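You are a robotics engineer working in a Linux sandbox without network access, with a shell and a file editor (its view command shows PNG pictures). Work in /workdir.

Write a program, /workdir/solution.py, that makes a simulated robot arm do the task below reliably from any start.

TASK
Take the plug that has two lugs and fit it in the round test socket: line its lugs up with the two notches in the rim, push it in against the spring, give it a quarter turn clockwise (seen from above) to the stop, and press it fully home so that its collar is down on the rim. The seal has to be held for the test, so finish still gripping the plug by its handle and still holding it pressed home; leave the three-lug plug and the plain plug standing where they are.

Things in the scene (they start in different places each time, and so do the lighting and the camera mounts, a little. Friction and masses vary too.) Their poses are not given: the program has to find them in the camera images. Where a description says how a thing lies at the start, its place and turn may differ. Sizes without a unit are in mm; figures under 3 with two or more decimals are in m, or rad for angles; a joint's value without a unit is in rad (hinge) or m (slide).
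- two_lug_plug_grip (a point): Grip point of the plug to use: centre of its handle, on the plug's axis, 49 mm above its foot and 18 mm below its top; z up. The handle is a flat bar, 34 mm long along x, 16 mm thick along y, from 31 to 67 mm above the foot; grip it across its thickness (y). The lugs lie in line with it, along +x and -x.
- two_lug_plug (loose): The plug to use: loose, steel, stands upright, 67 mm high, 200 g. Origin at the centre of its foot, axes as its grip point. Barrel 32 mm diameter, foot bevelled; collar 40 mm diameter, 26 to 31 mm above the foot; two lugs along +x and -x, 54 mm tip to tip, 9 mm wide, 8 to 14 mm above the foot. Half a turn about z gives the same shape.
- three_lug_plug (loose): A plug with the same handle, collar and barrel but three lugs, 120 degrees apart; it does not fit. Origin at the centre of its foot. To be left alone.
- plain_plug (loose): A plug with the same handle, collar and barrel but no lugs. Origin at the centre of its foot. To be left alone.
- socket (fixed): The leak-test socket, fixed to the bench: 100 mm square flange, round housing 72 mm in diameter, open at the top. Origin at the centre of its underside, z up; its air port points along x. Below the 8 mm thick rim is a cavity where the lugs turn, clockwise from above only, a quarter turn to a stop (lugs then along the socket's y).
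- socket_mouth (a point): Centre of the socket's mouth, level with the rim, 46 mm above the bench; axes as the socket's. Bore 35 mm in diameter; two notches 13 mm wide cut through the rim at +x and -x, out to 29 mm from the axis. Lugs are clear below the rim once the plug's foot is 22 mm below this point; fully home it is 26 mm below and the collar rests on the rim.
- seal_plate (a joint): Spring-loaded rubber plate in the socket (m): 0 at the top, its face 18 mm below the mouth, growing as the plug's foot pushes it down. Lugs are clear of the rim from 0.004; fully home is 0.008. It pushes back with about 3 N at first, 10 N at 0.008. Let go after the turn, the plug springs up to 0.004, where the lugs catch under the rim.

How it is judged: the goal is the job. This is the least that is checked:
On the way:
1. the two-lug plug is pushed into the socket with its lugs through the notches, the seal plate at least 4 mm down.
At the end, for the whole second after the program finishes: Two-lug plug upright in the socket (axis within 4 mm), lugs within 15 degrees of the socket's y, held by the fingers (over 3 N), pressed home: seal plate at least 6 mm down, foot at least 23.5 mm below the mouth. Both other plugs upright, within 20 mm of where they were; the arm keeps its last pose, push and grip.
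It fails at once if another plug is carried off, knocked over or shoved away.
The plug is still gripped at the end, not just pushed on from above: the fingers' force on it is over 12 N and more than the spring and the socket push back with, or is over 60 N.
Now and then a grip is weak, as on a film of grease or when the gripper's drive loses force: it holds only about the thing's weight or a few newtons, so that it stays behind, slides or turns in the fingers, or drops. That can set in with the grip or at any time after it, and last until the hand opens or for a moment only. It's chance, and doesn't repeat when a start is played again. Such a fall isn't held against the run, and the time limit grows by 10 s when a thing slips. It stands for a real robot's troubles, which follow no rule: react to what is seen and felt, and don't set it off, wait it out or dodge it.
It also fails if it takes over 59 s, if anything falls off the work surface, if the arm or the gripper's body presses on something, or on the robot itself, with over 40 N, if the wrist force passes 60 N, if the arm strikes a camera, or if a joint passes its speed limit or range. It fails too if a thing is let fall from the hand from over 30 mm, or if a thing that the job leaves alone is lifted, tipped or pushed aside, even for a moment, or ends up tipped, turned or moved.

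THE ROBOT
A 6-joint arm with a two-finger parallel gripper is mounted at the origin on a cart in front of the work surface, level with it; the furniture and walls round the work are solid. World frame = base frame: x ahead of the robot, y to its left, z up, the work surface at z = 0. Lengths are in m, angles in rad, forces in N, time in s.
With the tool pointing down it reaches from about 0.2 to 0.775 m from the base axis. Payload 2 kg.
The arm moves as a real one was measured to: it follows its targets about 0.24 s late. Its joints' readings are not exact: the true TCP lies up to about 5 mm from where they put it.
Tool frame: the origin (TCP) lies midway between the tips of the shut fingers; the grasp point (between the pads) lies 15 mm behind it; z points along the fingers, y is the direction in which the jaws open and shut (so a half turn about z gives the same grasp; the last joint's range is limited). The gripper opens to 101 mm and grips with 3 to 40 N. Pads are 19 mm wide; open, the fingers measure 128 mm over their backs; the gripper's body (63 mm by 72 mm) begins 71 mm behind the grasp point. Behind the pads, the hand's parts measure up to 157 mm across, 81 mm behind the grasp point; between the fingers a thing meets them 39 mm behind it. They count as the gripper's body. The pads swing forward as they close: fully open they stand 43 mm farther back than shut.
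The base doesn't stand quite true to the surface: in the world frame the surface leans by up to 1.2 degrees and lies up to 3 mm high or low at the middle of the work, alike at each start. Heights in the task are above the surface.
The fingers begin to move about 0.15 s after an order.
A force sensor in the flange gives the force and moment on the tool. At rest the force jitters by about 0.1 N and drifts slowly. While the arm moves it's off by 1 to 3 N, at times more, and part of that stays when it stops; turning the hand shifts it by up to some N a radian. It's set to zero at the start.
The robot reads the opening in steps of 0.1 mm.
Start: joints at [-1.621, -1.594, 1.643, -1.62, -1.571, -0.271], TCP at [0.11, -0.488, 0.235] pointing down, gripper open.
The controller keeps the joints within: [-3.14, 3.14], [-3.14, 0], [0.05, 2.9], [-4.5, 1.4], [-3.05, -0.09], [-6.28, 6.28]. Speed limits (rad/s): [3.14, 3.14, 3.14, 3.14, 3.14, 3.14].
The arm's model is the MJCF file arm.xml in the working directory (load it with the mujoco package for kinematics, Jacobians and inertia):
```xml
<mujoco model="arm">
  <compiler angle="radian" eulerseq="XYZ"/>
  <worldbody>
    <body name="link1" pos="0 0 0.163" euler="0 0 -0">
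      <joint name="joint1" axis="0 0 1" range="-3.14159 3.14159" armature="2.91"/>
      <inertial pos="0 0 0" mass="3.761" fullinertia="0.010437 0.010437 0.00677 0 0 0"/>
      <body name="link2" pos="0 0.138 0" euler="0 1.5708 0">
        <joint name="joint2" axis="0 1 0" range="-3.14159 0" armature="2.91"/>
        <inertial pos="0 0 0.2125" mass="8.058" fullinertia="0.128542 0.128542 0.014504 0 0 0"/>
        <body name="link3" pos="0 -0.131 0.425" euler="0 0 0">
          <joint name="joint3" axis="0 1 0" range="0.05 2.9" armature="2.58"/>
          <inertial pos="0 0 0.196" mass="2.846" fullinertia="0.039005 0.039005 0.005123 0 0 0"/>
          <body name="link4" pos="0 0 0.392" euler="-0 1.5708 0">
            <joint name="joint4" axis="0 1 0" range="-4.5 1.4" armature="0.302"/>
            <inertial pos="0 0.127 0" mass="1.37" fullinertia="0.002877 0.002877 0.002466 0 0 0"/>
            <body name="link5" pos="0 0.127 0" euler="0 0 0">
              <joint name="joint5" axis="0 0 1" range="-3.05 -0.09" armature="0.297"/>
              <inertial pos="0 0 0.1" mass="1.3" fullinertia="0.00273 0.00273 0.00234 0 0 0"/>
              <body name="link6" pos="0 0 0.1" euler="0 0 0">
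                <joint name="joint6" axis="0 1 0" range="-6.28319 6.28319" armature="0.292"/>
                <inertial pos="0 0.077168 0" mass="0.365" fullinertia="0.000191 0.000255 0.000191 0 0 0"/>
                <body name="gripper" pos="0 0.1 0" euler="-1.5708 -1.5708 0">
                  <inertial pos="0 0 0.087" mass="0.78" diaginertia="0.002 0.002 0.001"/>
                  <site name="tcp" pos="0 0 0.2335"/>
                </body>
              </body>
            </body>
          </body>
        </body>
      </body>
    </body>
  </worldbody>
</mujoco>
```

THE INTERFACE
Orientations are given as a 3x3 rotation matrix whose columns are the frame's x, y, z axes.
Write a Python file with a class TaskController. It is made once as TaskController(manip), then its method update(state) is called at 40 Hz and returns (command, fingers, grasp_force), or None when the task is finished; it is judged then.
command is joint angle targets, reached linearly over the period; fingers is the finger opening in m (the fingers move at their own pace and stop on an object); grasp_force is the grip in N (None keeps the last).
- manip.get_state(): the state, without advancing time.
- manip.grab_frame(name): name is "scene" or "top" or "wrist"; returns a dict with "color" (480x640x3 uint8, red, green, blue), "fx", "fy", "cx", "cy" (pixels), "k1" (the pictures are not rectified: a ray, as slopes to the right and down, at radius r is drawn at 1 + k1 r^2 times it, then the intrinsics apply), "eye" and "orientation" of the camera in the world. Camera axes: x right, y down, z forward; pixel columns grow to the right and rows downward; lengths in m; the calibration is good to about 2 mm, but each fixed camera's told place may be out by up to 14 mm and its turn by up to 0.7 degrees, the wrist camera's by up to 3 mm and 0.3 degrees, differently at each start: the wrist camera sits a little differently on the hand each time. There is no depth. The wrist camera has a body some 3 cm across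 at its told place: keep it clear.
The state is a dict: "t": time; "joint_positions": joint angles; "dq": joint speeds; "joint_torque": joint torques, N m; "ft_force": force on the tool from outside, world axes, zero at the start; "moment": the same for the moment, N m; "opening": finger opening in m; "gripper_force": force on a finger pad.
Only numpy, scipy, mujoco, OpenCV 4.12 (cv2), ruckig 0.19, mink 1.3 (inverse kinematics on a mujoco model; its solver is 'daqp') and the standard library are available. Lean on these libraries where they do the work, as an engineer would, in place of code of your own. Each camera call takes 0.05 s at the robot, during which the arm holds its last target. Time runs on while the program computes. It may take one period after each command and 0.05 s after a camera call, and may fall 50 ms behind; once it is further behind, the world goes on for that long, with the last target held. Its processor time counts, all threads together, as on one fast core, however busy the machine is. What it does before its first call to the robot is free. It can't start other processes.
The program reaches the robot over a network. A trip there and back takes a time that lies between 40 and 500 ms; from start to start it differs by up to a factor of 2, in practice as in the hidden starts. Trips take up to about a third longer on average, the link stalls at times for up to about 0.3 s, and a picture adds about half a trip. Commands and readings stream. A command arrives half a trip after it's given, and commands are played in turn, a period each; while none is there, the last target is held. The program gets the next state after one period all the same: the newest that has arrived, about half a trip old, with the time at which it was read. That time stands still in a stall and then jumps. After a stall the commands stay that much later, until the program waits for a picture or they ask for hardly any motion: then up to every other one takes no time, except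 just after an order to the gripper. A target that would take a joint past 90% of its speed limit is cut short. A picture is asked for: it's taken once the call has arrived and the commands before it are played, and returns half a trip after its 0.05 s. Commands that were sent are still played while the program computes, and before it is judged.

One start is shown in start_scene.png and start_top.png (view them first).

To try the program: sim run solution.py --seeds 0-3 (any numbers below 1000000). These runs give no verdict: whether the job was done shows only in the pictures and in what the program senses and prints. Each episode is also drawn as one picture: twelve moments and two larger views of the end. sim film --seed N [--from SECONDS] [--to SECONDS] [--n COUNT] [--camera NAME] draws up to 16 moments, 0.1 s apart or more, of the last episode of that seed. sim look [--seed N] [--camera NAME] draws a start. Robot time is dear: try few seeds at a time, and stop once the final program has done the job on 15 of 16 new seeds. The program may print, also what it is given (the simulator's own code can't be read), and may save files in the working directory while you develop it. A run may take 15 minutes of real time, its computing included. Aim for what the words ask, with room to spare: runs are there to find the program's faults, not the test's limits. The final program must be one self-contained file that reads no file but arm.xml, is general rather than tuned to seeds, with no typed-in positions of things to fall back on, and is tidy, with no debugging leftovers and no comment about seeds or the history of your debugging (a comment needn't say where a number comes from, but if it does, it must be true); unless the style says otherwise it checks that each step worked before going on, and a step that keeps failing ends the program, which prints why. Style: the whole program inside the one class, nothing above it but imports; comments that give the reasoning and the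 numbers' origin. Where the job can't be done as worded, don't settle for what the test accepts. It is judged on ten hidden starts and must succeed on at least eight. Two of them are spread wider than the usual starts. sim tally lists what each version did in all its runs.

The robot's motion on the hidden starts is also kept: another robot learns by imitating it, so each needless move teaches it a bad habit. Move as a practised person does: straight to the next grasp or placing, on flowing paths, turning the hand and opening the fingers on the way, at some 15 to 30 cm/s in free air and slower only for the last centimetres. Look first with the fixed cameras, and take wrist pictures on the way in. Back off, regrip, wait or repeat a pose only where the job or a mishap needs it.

View /workdir/start_scene.png

View /workdir/start_top.png

```bash
cd /workdir; ls -la; sim --help; sim run --help; sim look --help; sim film --help; nproc; which python python3
```

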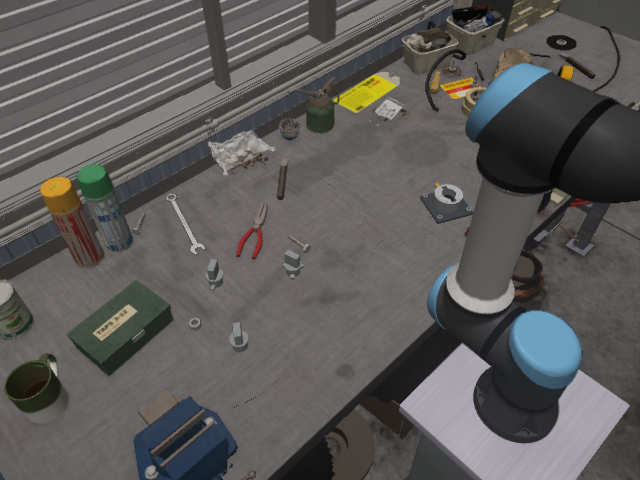

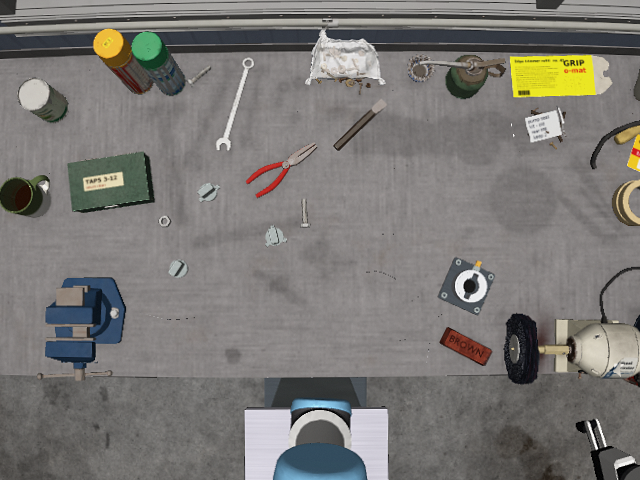

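```text
total 840
drwxr-xr-x  3 agent agent   4096 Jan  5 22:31 .
drwxr-xr-x 23 root  root    4096 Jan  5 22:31 ..
-rw-r--r--  1 agent agent   1909 Jan  1  1970 arm.xml
drwxr-xr-x  2 agent agent   4096 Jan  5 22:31 pics
-rw-r--r--  1 agent agent 408697 Jan  1  1970 start_scene.png
-rw-r--r--  1 agent agent 431075 Jan  1  1970 start_top.png
usage: sim [-h] {run,look,film,tally} ...

positional arguments:
  {run,look,film,tally}

options:
  -h, --help            show this help message and exit
usage: sim run [-h] [--seeds SEEDS] [--film] program

positional arguments:
  program

options:
  -h, --help     show this help message and exit
  --seeds SEEDS
  --film
usage: sim look [-h] [--seed SEED] [--camera CAMERA]

options:
  -h, --help       show this help message and exit
  --seed SEED
  --camera CAMERA
usage: sim film [-h] [--seed SEED] [--from START] [--to STOP] [--n N]
                [--camera CAMERA]

options:
  -h, --help       show this help message and exit
  --seed SEED
  --from START
  --to STOP
  --n N
  --camera CAMERA
4
/bin/python
/bin/python3
```

```bash
cd /workdir; for s in 1 2 3 4; do sim look --seed $s --camera top; done; sim look --seed 1 --camera wrist; sim look --seed 1; ls -la pics; sim tally; python -c "import matplotlib; print(1)"; pip list 2>/dev/null
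```

```text
picture: /workdir/pics/look_1.png
picture: /workdir/pics/look_2.png
picture: /workdir/pics/look_3.png
picture: /workdir/pics/look_4.png
picture: /workdir/pics/look_5.png
picture: /workdir/pics/look_6.png
total 2480
drwxr-xr-x 2 agent agent   4096 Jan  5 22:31 .
drwxr-xr-x 3 agent agent   4096 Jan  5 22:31 ..
-rw-r--r-- 1 agent agent 429176 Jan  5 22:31 look_1.png
-rw-r--r-- 1 agent agent 437549 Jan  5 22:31 look_2.png
-rw-r--r-- 1 agent agent 426384 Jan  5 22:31 look_3.png
-rw-r--r-- 1 agent agent 427183 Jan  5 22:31 look_4.png
-rw-r--r-- 1 agent agent 388186 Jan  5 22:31 look_5.png
-rw-r--r-- 1 agent agent 413202 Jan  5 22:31 look_6.png
no runs yet
Traceback (most recent call last):
  File "<string>", line 1, in <module>
    import matplotlib; print(1)
    ^^^^^^^^^^^^^^^^^
ModuleNotFoundError: No module named 'matplotlib'
```

```bash
cd /workdir; python -c "
import cv2,numpy as np
I=[cv2.imread(f'pics/look_{i}.png') for i in range(1,7)]
print([i.shape for i in I])
cv2.imwrite('pics/m.png',np.vstack([np.hstack(I[0:2]),np.hstack(I[2:4]),np.hstack(I[4:6])]))"
```

View /workdir/pics/m.png

```text
[(480, 640, 3), (480, 640, 3), (480, 640, 3), (480, 640, 3), (480, 640, 3), (480, 640, 3)]
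```

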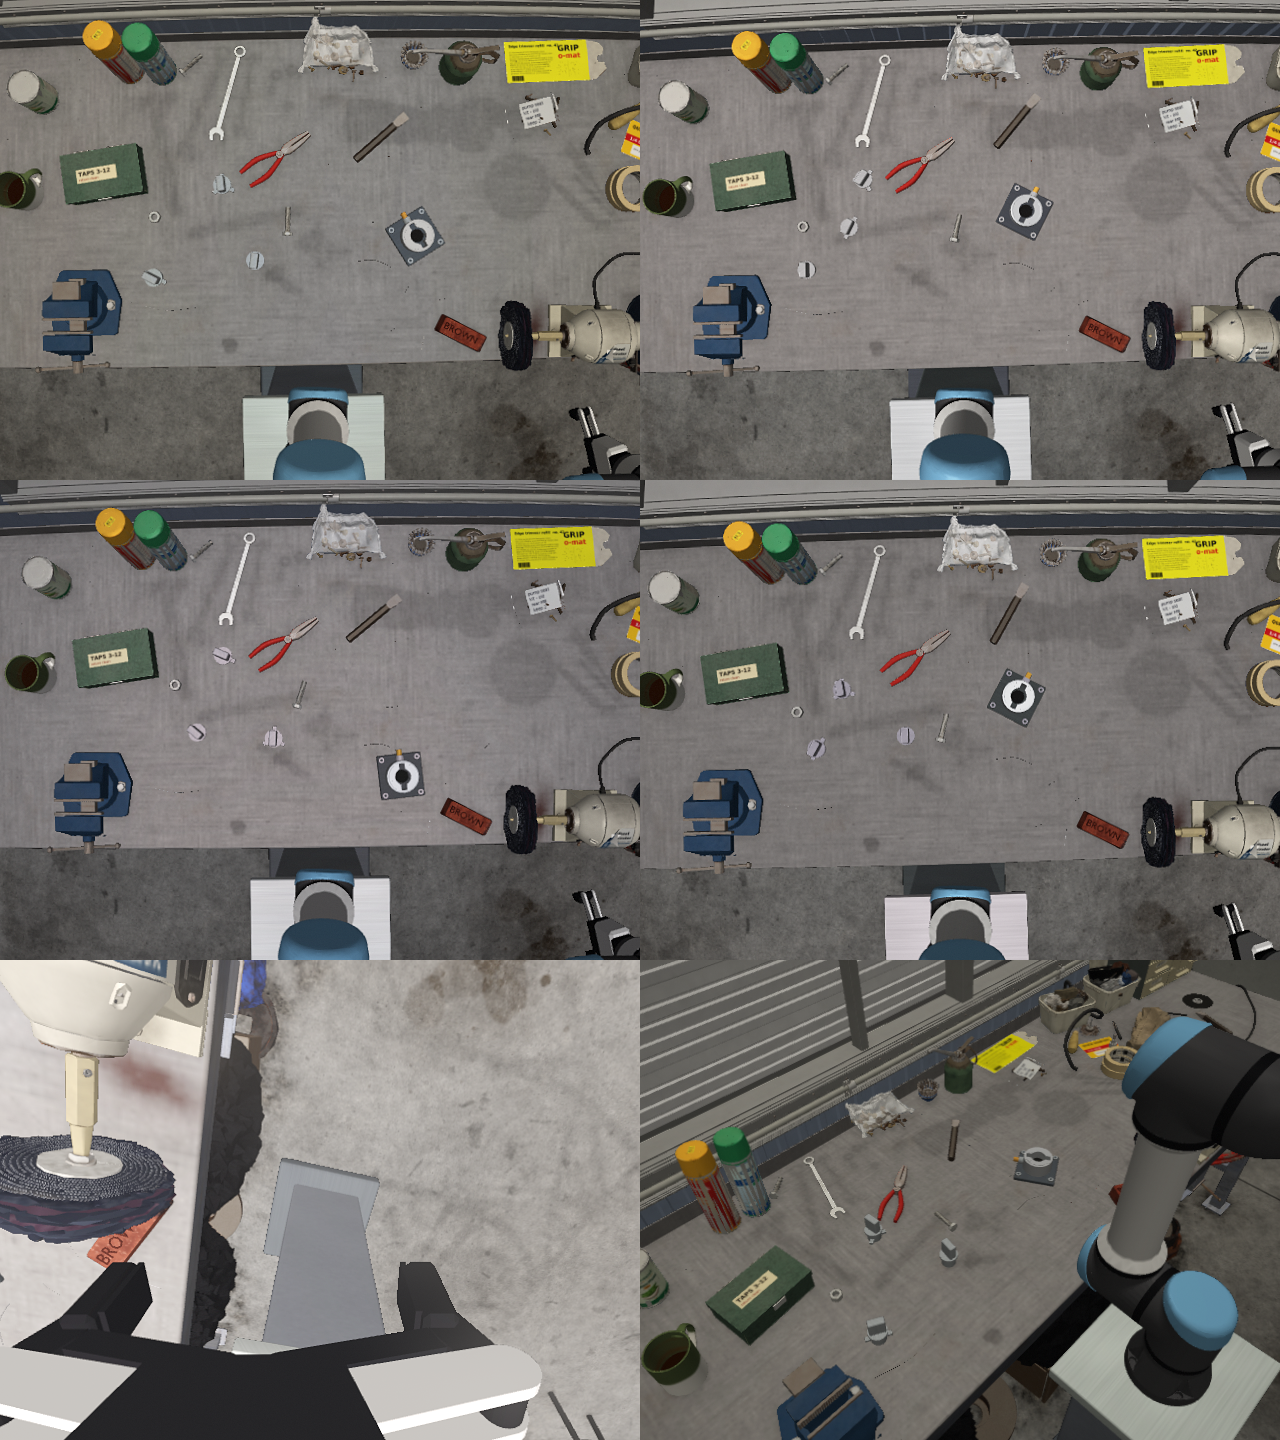

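```bash
cd /workdir; mkdir -p data; cat > probe0.py <<'E'
import numpy as np, pickle, time, os
class TaskController:
    def __init__(s,m):
        s.m=m
    def update(s,st):
        d={}
        print(st)
        for n in ['top','scene','wrist']:
            d[n]=s.m.grab_frame(n); print(n,s.m.get_state()['t'],{k:v for k,v in d[n].items() if k!='color'})
        d['st']=st
        pickle.dump(d,open('data/s_%d.pkl'%(int(d['top']['color'].sum())),'wb'))
        print('id',int(d['top']['color'].sum()))
        return None
E
sim run probe0.py --seeds 0-1; ls data pics
```

```text
seed 0: ran (1.9 s)
  peaks (forces smoothed over 0.04 s; joint_speed as a share of its limit): {'wrist_N': 0.02, 'joint_speed': 0.0}
  printed:
    {'t': 0.0, 'joint_positions': array([-1.621308, -1.5939  ,  1.643412, -1.6203  , -1.5708  , -0.271308]), 'dq': array([ 0.00164509, -0.00060502, -0.00287684, -0.00112491, -0.00207266,
           -0.00011639]), 'joint_torque': array([-6.87781224e-02, -2.17859369e+01, -2.24972204e+01, -2.41859446e+00,
           -1.20934881e-02,  9.88979822e-03]), 'ft_force': array([0., 0., 0.]), 'moment': array([-3.77593775e-05, -5.31286504e-04,  3.21380732e-04]), 'gripper_force': 0.0, 'opening': 0.100838}
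    top 0.1333 {'fx': 611.1720468536937, 'fy': 611.1720468536937, 'cx': 312.5397941774882, 'cy': 237.16922992315034, 'k1': -0.10494195098927887, 'eye': array([0.45973002, 0.02530246, 1.37938557]), 'orientation': array([[-0.00301418, -0.99825422,  0.05898674],
           [-0.99998678,  0.00276322, -0.00433555],
           [ 0.00416499, -0.05899903, -0.99824935]])}
    scene 0.3583 {'fx': 563.98098915188, 'fy': 563.98098915188, 'cx': 314.9163771987652, 'cy': 239.48980566678912, 'k1': 0.061803874839054, 'eye': array([-0.08695944,  0.6013776 ,  1.00569791]), 'orientation': array([[-0.74249401, -0.48885395,  0.45795683],
           [-0.66951197,  0.56339489, -0.48408669],
           [-0.02136285, -0.66603904, -0.7456109 ]])}
    wrist 0.5583 {'fx': 383.02124387085854, 'fy': 383.02124387085854, 'cx': 326.31243695952253, 'cy': 240.19835845731882, 'k1': 0.012384385074382408, 'eye': array([ 0.11014691, -0.58137526,  0.40706183]), 'orientation': array([[-9.75535796e-01, -2.01622931e-01, -8.76247969e-02],
           [-2.19840001e-01,  8.93724167e-01,  3.91059442e-01],
           [-5.34152348e-04,  4.00755920e-01, -9.16184702e-01]])}
    id 103938338
seed 1: ran (1.99 s)
  peaks (forces smoothed over 0.04 s; joint_speed as a share of its limit): {'wrist_N': 0.02, 'joint_speed': 0.0}
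  printed:
    {'t': 0.0, 'joint_positions': array([-1.621296, -1.5939  ,  1.6434  , -1.6203  , -1.5708  , -0.271296]), 'dq': array([-0.00023252,  0.00071857, -0.00247638, -0.00010789,  0.00315214,
            0.00225272]), 'joint_torque': array([-6.34362563e-02, -2.18182391e+01, -2.24850284e+01, -2.41493620e+00,
            1.51274725e-02,  2.29759091e-02]), 'ft_force': array([0., 0., 0.]), 'moment': array([0.00615791, 0.00410504, 0.00232037]), 'gripper_force': 0.0, 'opening': 0.100838}
    top 0.1667 {'fx': 611.1720468536937, 'fy': 611.1720468536937, 'cx': 312.5397941774882, 'cy': 237.16922992315034, 'k1': -0.10494195098927887, 'eye': array([0.44967955, 0.01759521, 1.368513  ]), 'orientation': array([[-0.01903795, -0.99920105,  0.03513985],
           [-0.99981097,  0.01888727, -0.00461485],
           [ 0.00394747, -0.03522107, -0.99937175]])}
    scene 0.4167 {'fx': 563.98098915188, 'fy': 563.98098915188, 'cx': 314.9163771987652, 'cy': 239.48980566678912, 'k1': 0.061803874839054, 'eye': array([-0.06729652,  0.6220825 ,  1.00075787]), 'orientation': array([[-0.70493488, -0.52057456,  0.48173534],
           [-0.70920553,  0.52664303, -0.4686946 ],
           [-0.00971208, -0.67204854, -0.7404434 ]])}
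    wrist 0.6417 {'fx': 383.02124387085854, 'fy': 383.02124387085854, 'cx': 326.31243695952253, 'cy': 240.19835845731882, 'k1': 0.012384385074382408, 'eye': array([ 0.11015089, -0.58137471,  0.40706114]), 'orientation': array([[-9.75535885e-01, -2.01622578e-01, -8.76246101e-02],
           [-2.19839602e-01,  8.93724226e-01,  3.91059532e-01],
           [-5.34193942e-04,  4.00755966e-01, -9.16184681e-01]])}
    id 100470566
2 run
data:
s_100470566.pkl
s_103938338.pkl

pics:
look_1.png
look_2.png
look_3.png
look_4.png
look_5.png
look_6.png
m.png
```

```bash
cd /workdir; cat > t.py <<'E'
import numpy as np, mujoco, pickle, glob, cv2
np.set_printoptions(precision=4,suppress=True)
m=mujoco.MjModel.from_xml_path('arm.xml'); d=mujoco.MjData(m)
rows=[]
for f in glob.glob('data/s_*.pkl'):
    D=pickle.load(open(f,'rb'))
    d.qpos[:]=D['st']['joint_positions']; mujoco.mj_kinematics(m,d)
    p=d.site_xpos[0];R=d.site_xmat[0].reshape(3,3)
    print(p,R); w=D['wrist']; print(R.T@(w['eye']-p)); print(R.T@w['orientation'])
    rows.append(cv2.resize(D['top']['color'][150:330,130:510,::-1],None,fx=4,fy=4,interpolation=cv2.INTER_CUBIC))
cv2.imwrite('pics/m.png',np.vstack(rows))
E
python t.py
```

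View /workdir/pics/m.png

```text
[ 0.1095 -0.4878  0.235 ] [[ 0.219  -0.9757 -0.    ]
 [-0.9757 -0.219   0.    ]
 [-0.      0.     -1.    ]]
[ 0.0914  0.0199 -0.1721]
[[ 0.0009 -0.9162 -0.4007]
 [ 1.      0.001  -0.0002]
 [ 0.0005 -0.4007  0.9162]]
[ 0.1095 -0.4879  0.235 ] [[ 0.219  -0.9757 -0.    ]
 [-0.9757 -0.219   0.    ]
 [-0.      0.     -1.    ]]
[ 0.0914  0.0199 -0.1721]
[[ 0.0009 -0.9162 -0.4008]
 [ 1.      0.001  -0.0002]
 [ 0.0005 -0.4008  0.9162]]
```

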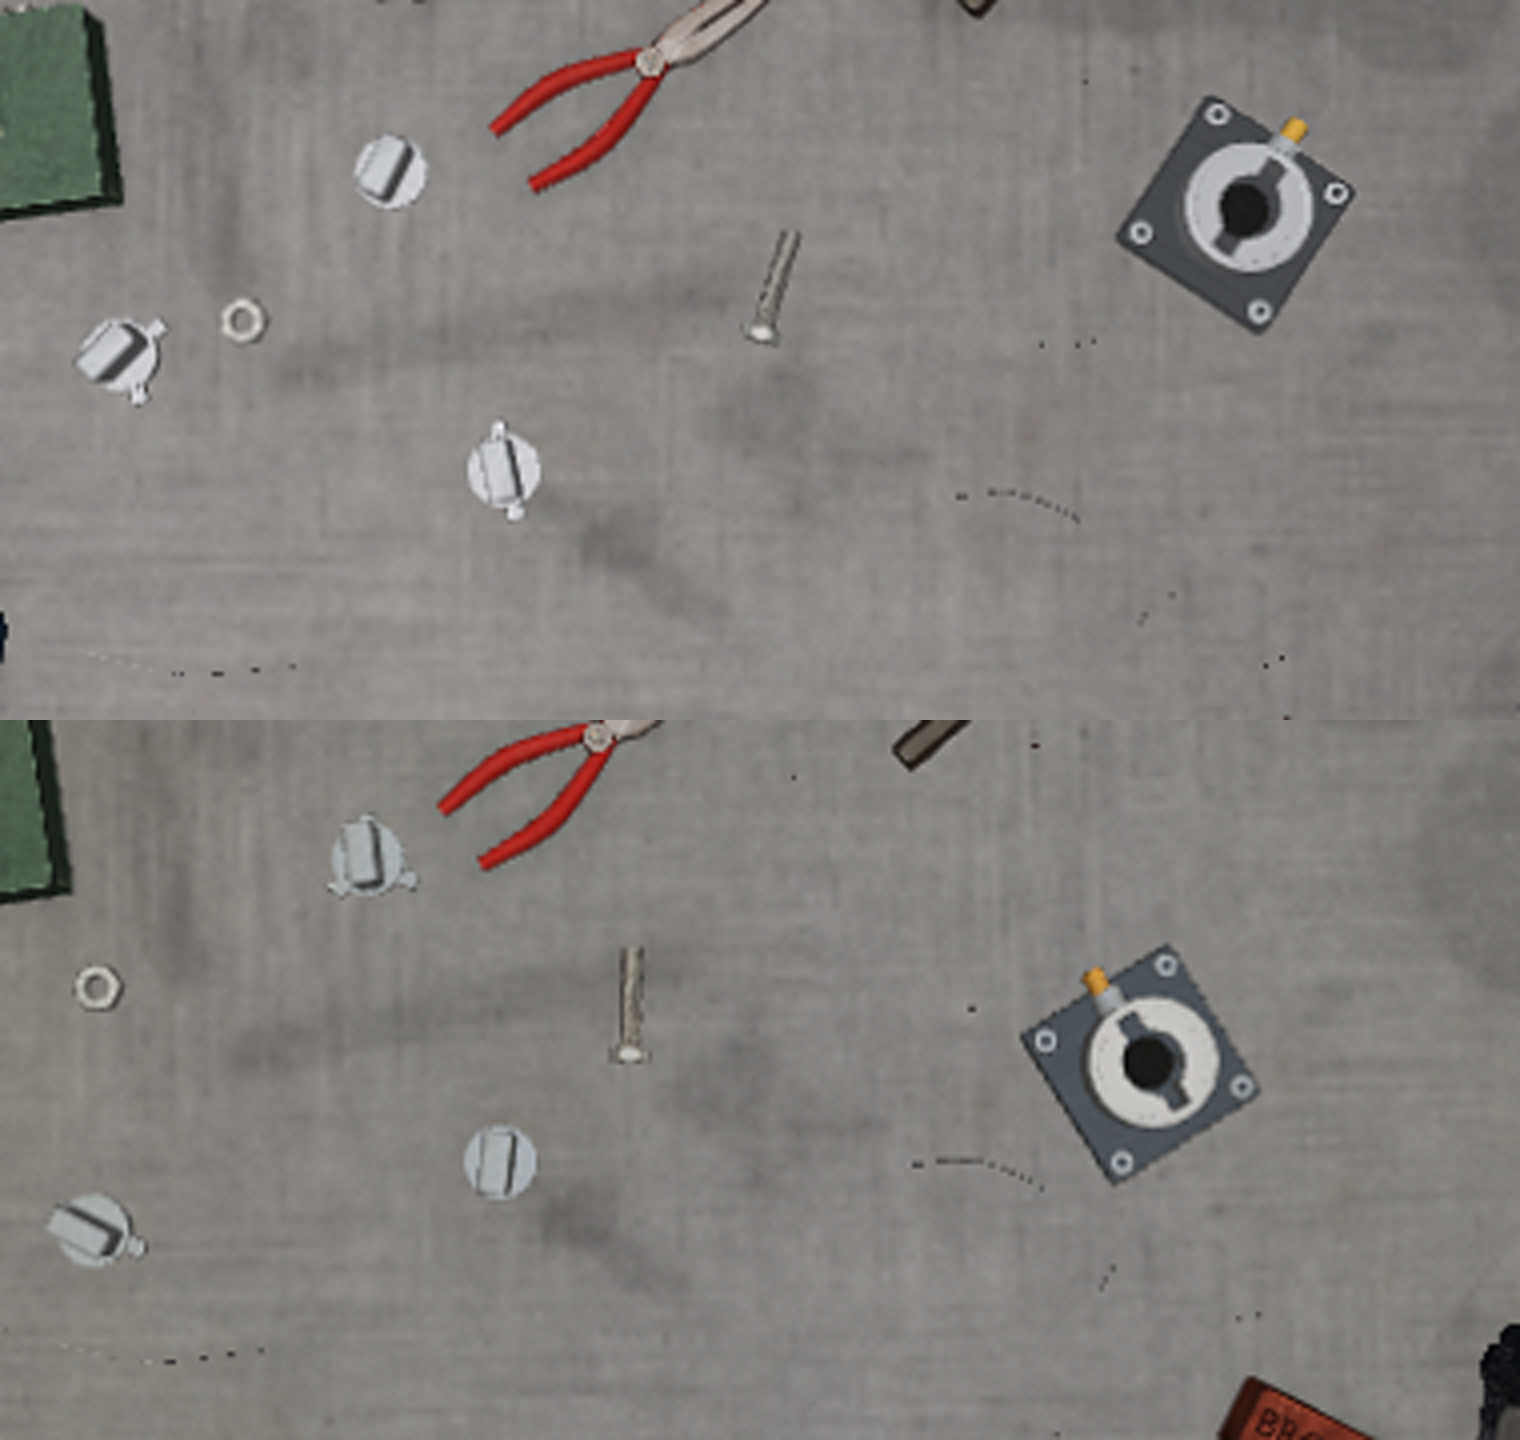

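```bash
cd /workdir; mkdir -p looks; time (for s in $(seq 0 39); do p=$(sim look --seed $s --camera top | cut -d' ' -f2); mv $p looks/top_$s.png; done); python -c "
import cv2,numpy as np
I=[cv2.imread(f'looks/top_{i}.png')[140:330,110:510] for i in range(40)]
cv2.imwrite('pics/m.png',np.vstack([np.hstack(I[i:i+4]) for i in range(0,32,4)]))"
```

View /workdir/pics/m.png

```text

real	0m56.400s
user	0m0.904s
sys	0m0.263s
```

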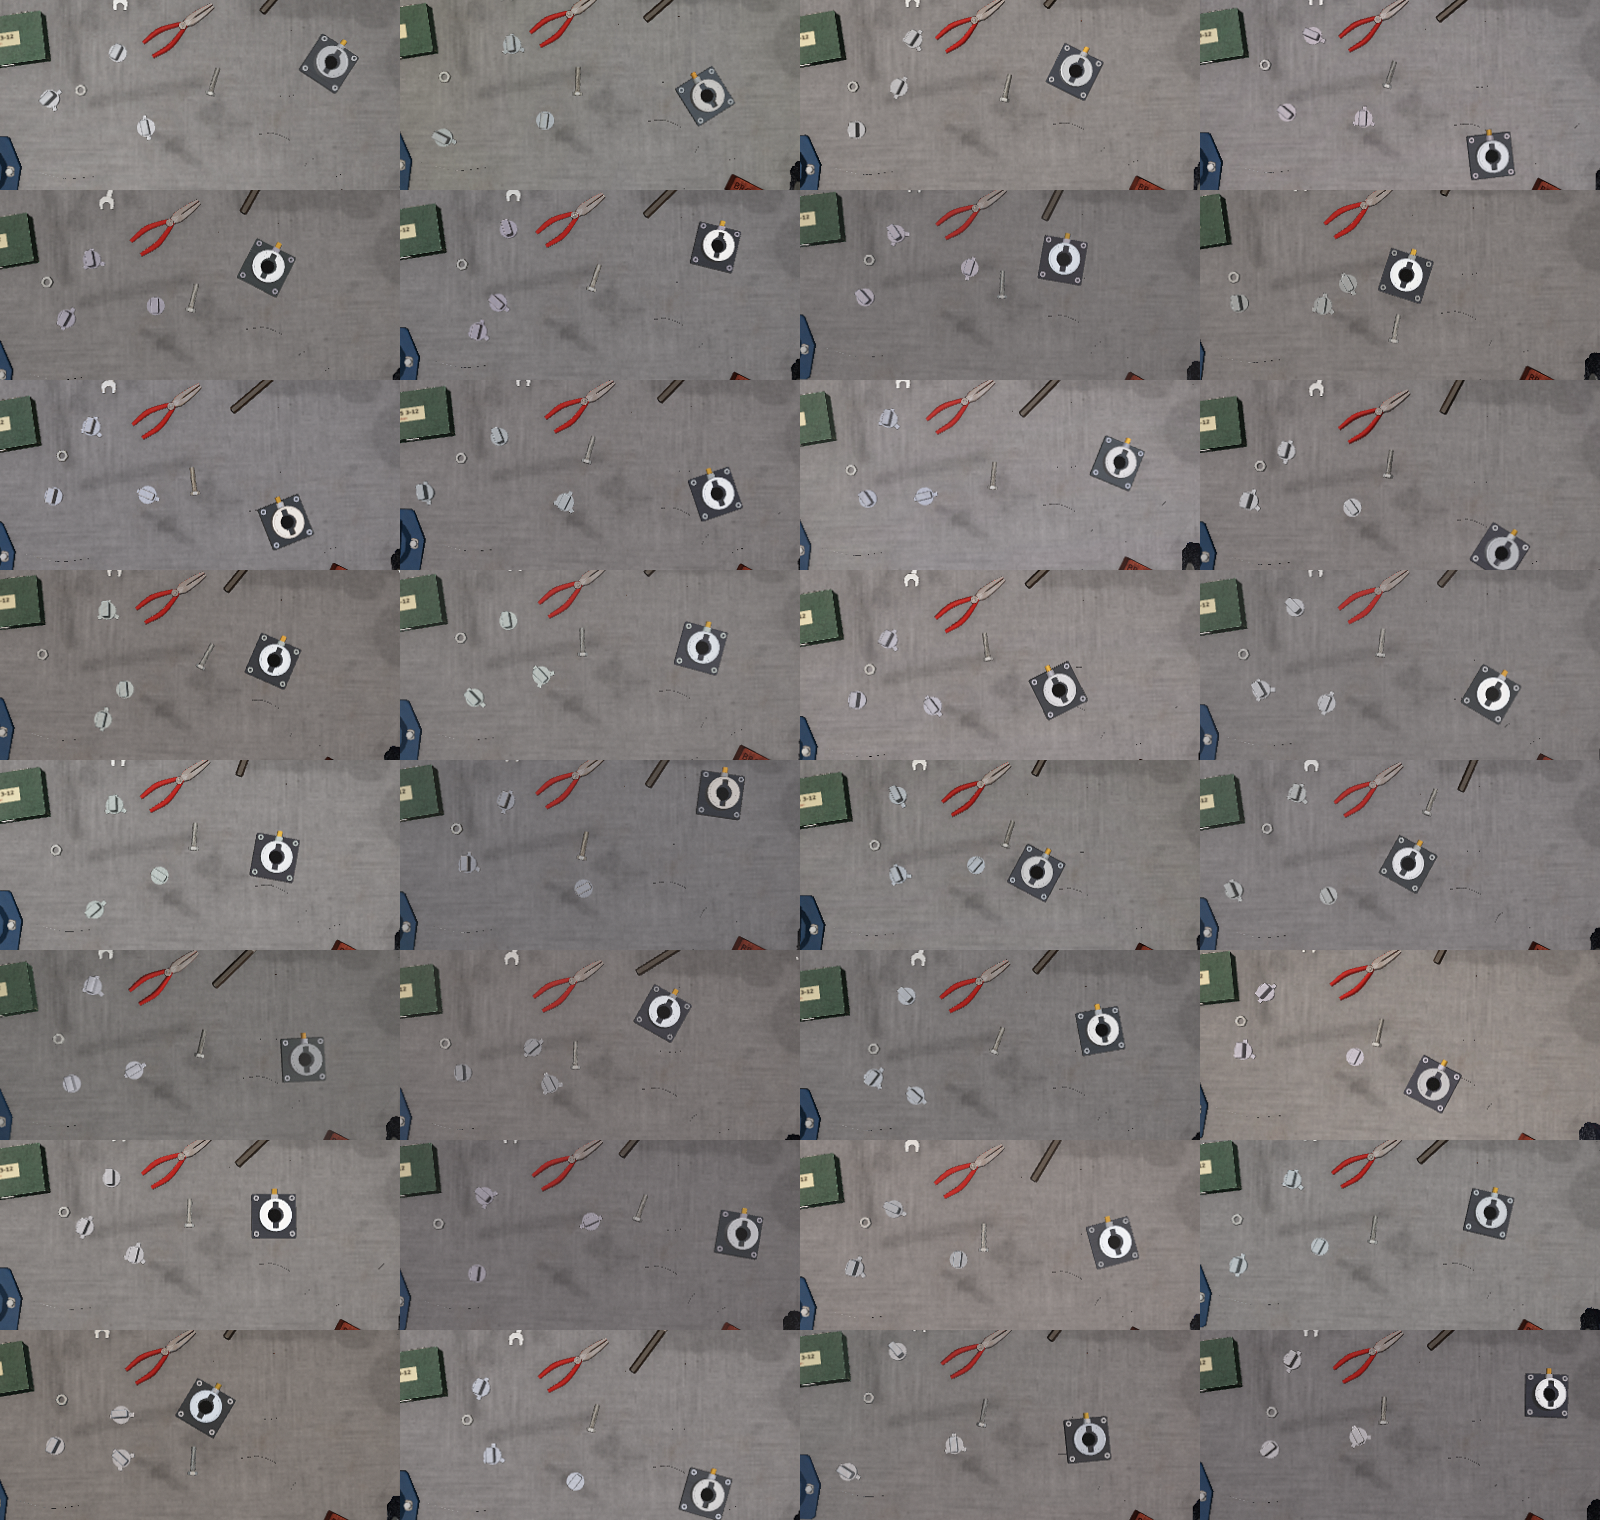

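```bash
cd /workdir; cat > probe1.py <<'E'
import numpy as np, pickle, mujoco, cv2
from scipy.spatial.transform import Rotation as Rot
class TaskController:
    def __init__(s,m):
        s.m=m; s.M=mujoco.MjModel.from_xml_path('arm.xml'); s.D=mujoco.MjData(s.M); s.g=None; s.log=[]; s.fr=[]; s.op=0.1
    def fk(s,q):
        s.D.qpos[:]=q; mujoco.mj_kinematics(s.M,s.D); mujoco.mj_comPos(s.M,s.D); return s.D.site_xpos[0].copy(), s.D.site_xmat[0].reshape(3,3).copy()
    def ik(s,p,yaw):
        R=Rot.from_euler('z',yaw).as_matrix()@np.diag([1,-1,-1.]); q=s.q.copy()
        for i in range(4):
            a,A=s.fk(q); J=np.zeros((6,6)); mujoco.mj_jacSite(s.M,s.D,J[:3],J[3:],0)
            q+=np.linalg.solve(J,np.r_[p-a,Rot.from_matrix(R@A.T).as_rotvec()])
        return q
    def go(s,x,T):
        x0=s.x.copy(); x=np.array(x); n=int(T*40)
        for i in range(1,n+1):
            u=i/n; s.x=x0+(x-x0)*(10*u**3-15*u**4+6*u**5); s.q=s.ik(s.x[:3],s.x[3]); yield
        for i in range(24): yield
    def pic(s,n='wrist'):
        f=s.m.grab_frame(n); f['st']=s.m.get_state(); s.fr.append(f); return f
    def run(s):
        s.q=s.st['joint_positions'].copy(); p,R=s.fk(s.q); s.x=np.r_[p,np.arctan2(R[1,0],R[0,0])]
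        f=s.pic('top')
        def bp(u,v,z):
            d=np.array([(u-f['cx'])/f['fx'],(v-f['cy'])/f['fy']]); d/=1+f['k1']*d@d
            r=f['orientation']@np.r_[d,1]; return f['eye']+r*(z-f['eye'][2])/r[2]
        P=bp(256,267.5,.031); S=bp(442.3,201.8,.046); print(P,S)
        s.op=0.045
        yield from s.go([P[0],P[1],.12,.17],3); s.pic()
        s.op=0.016
        yield from s.go([P[0],P[1],.09,.17],.7); s.pic()
        s.op=0.0
        yield from s.go([S[0],S[1],.12,-.56],2); s.pic()
        s.op=0.03
        yield from s.go([S[0],S[1],.09,-.56],.7); s.pic()
        pickle.dump((s.fr,s.log),open('data/p1.pkl','wb'))
    def update(s,st):
        s.st=st
        if s.g is None: s.g=s.run()
        try: next(s.g)
        except StopIteration: return None
        s.log.append((st,s.x.copy(),s.op))
        return s.q,s.op,40
E
sim run probe1.py --seeds 0; python -c "
import cv2,numpy as np,pickle
fr,log=pickle.load(open('data/p1.pkl','rb'))
I=[f['color'][...,::-1] for f in fr[1:]]
print([f['st']['opening'] for f in fr])
cv2.imwrite('pics/m.png',cv2.resize(np.vstack([np.hstack(I[0:2]),np.hstack(I[2:4])]),None,fx=1.5,fy=1.5,interpolation=cv2.INTER_CUBIC))"
```

View /workdir/pics/m.png

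```text
seed 0: ran (11.07 s)
  peaks (forces smoothed over 0.04 s; joint_speed as a share of its limit): {'wrist_N': 0.67, 'joint_speed': 0.42}
  printed:
    [0.47274577 0.14433765 0.031     ] [ 0.61589585 -0.26700579  0.046     ]
seed 0 drawn, picture: /workdir/pics/film_3_0.png
1 run
[0.100838, 0.044958, 0.016002, -0.0, 0.029972]
```

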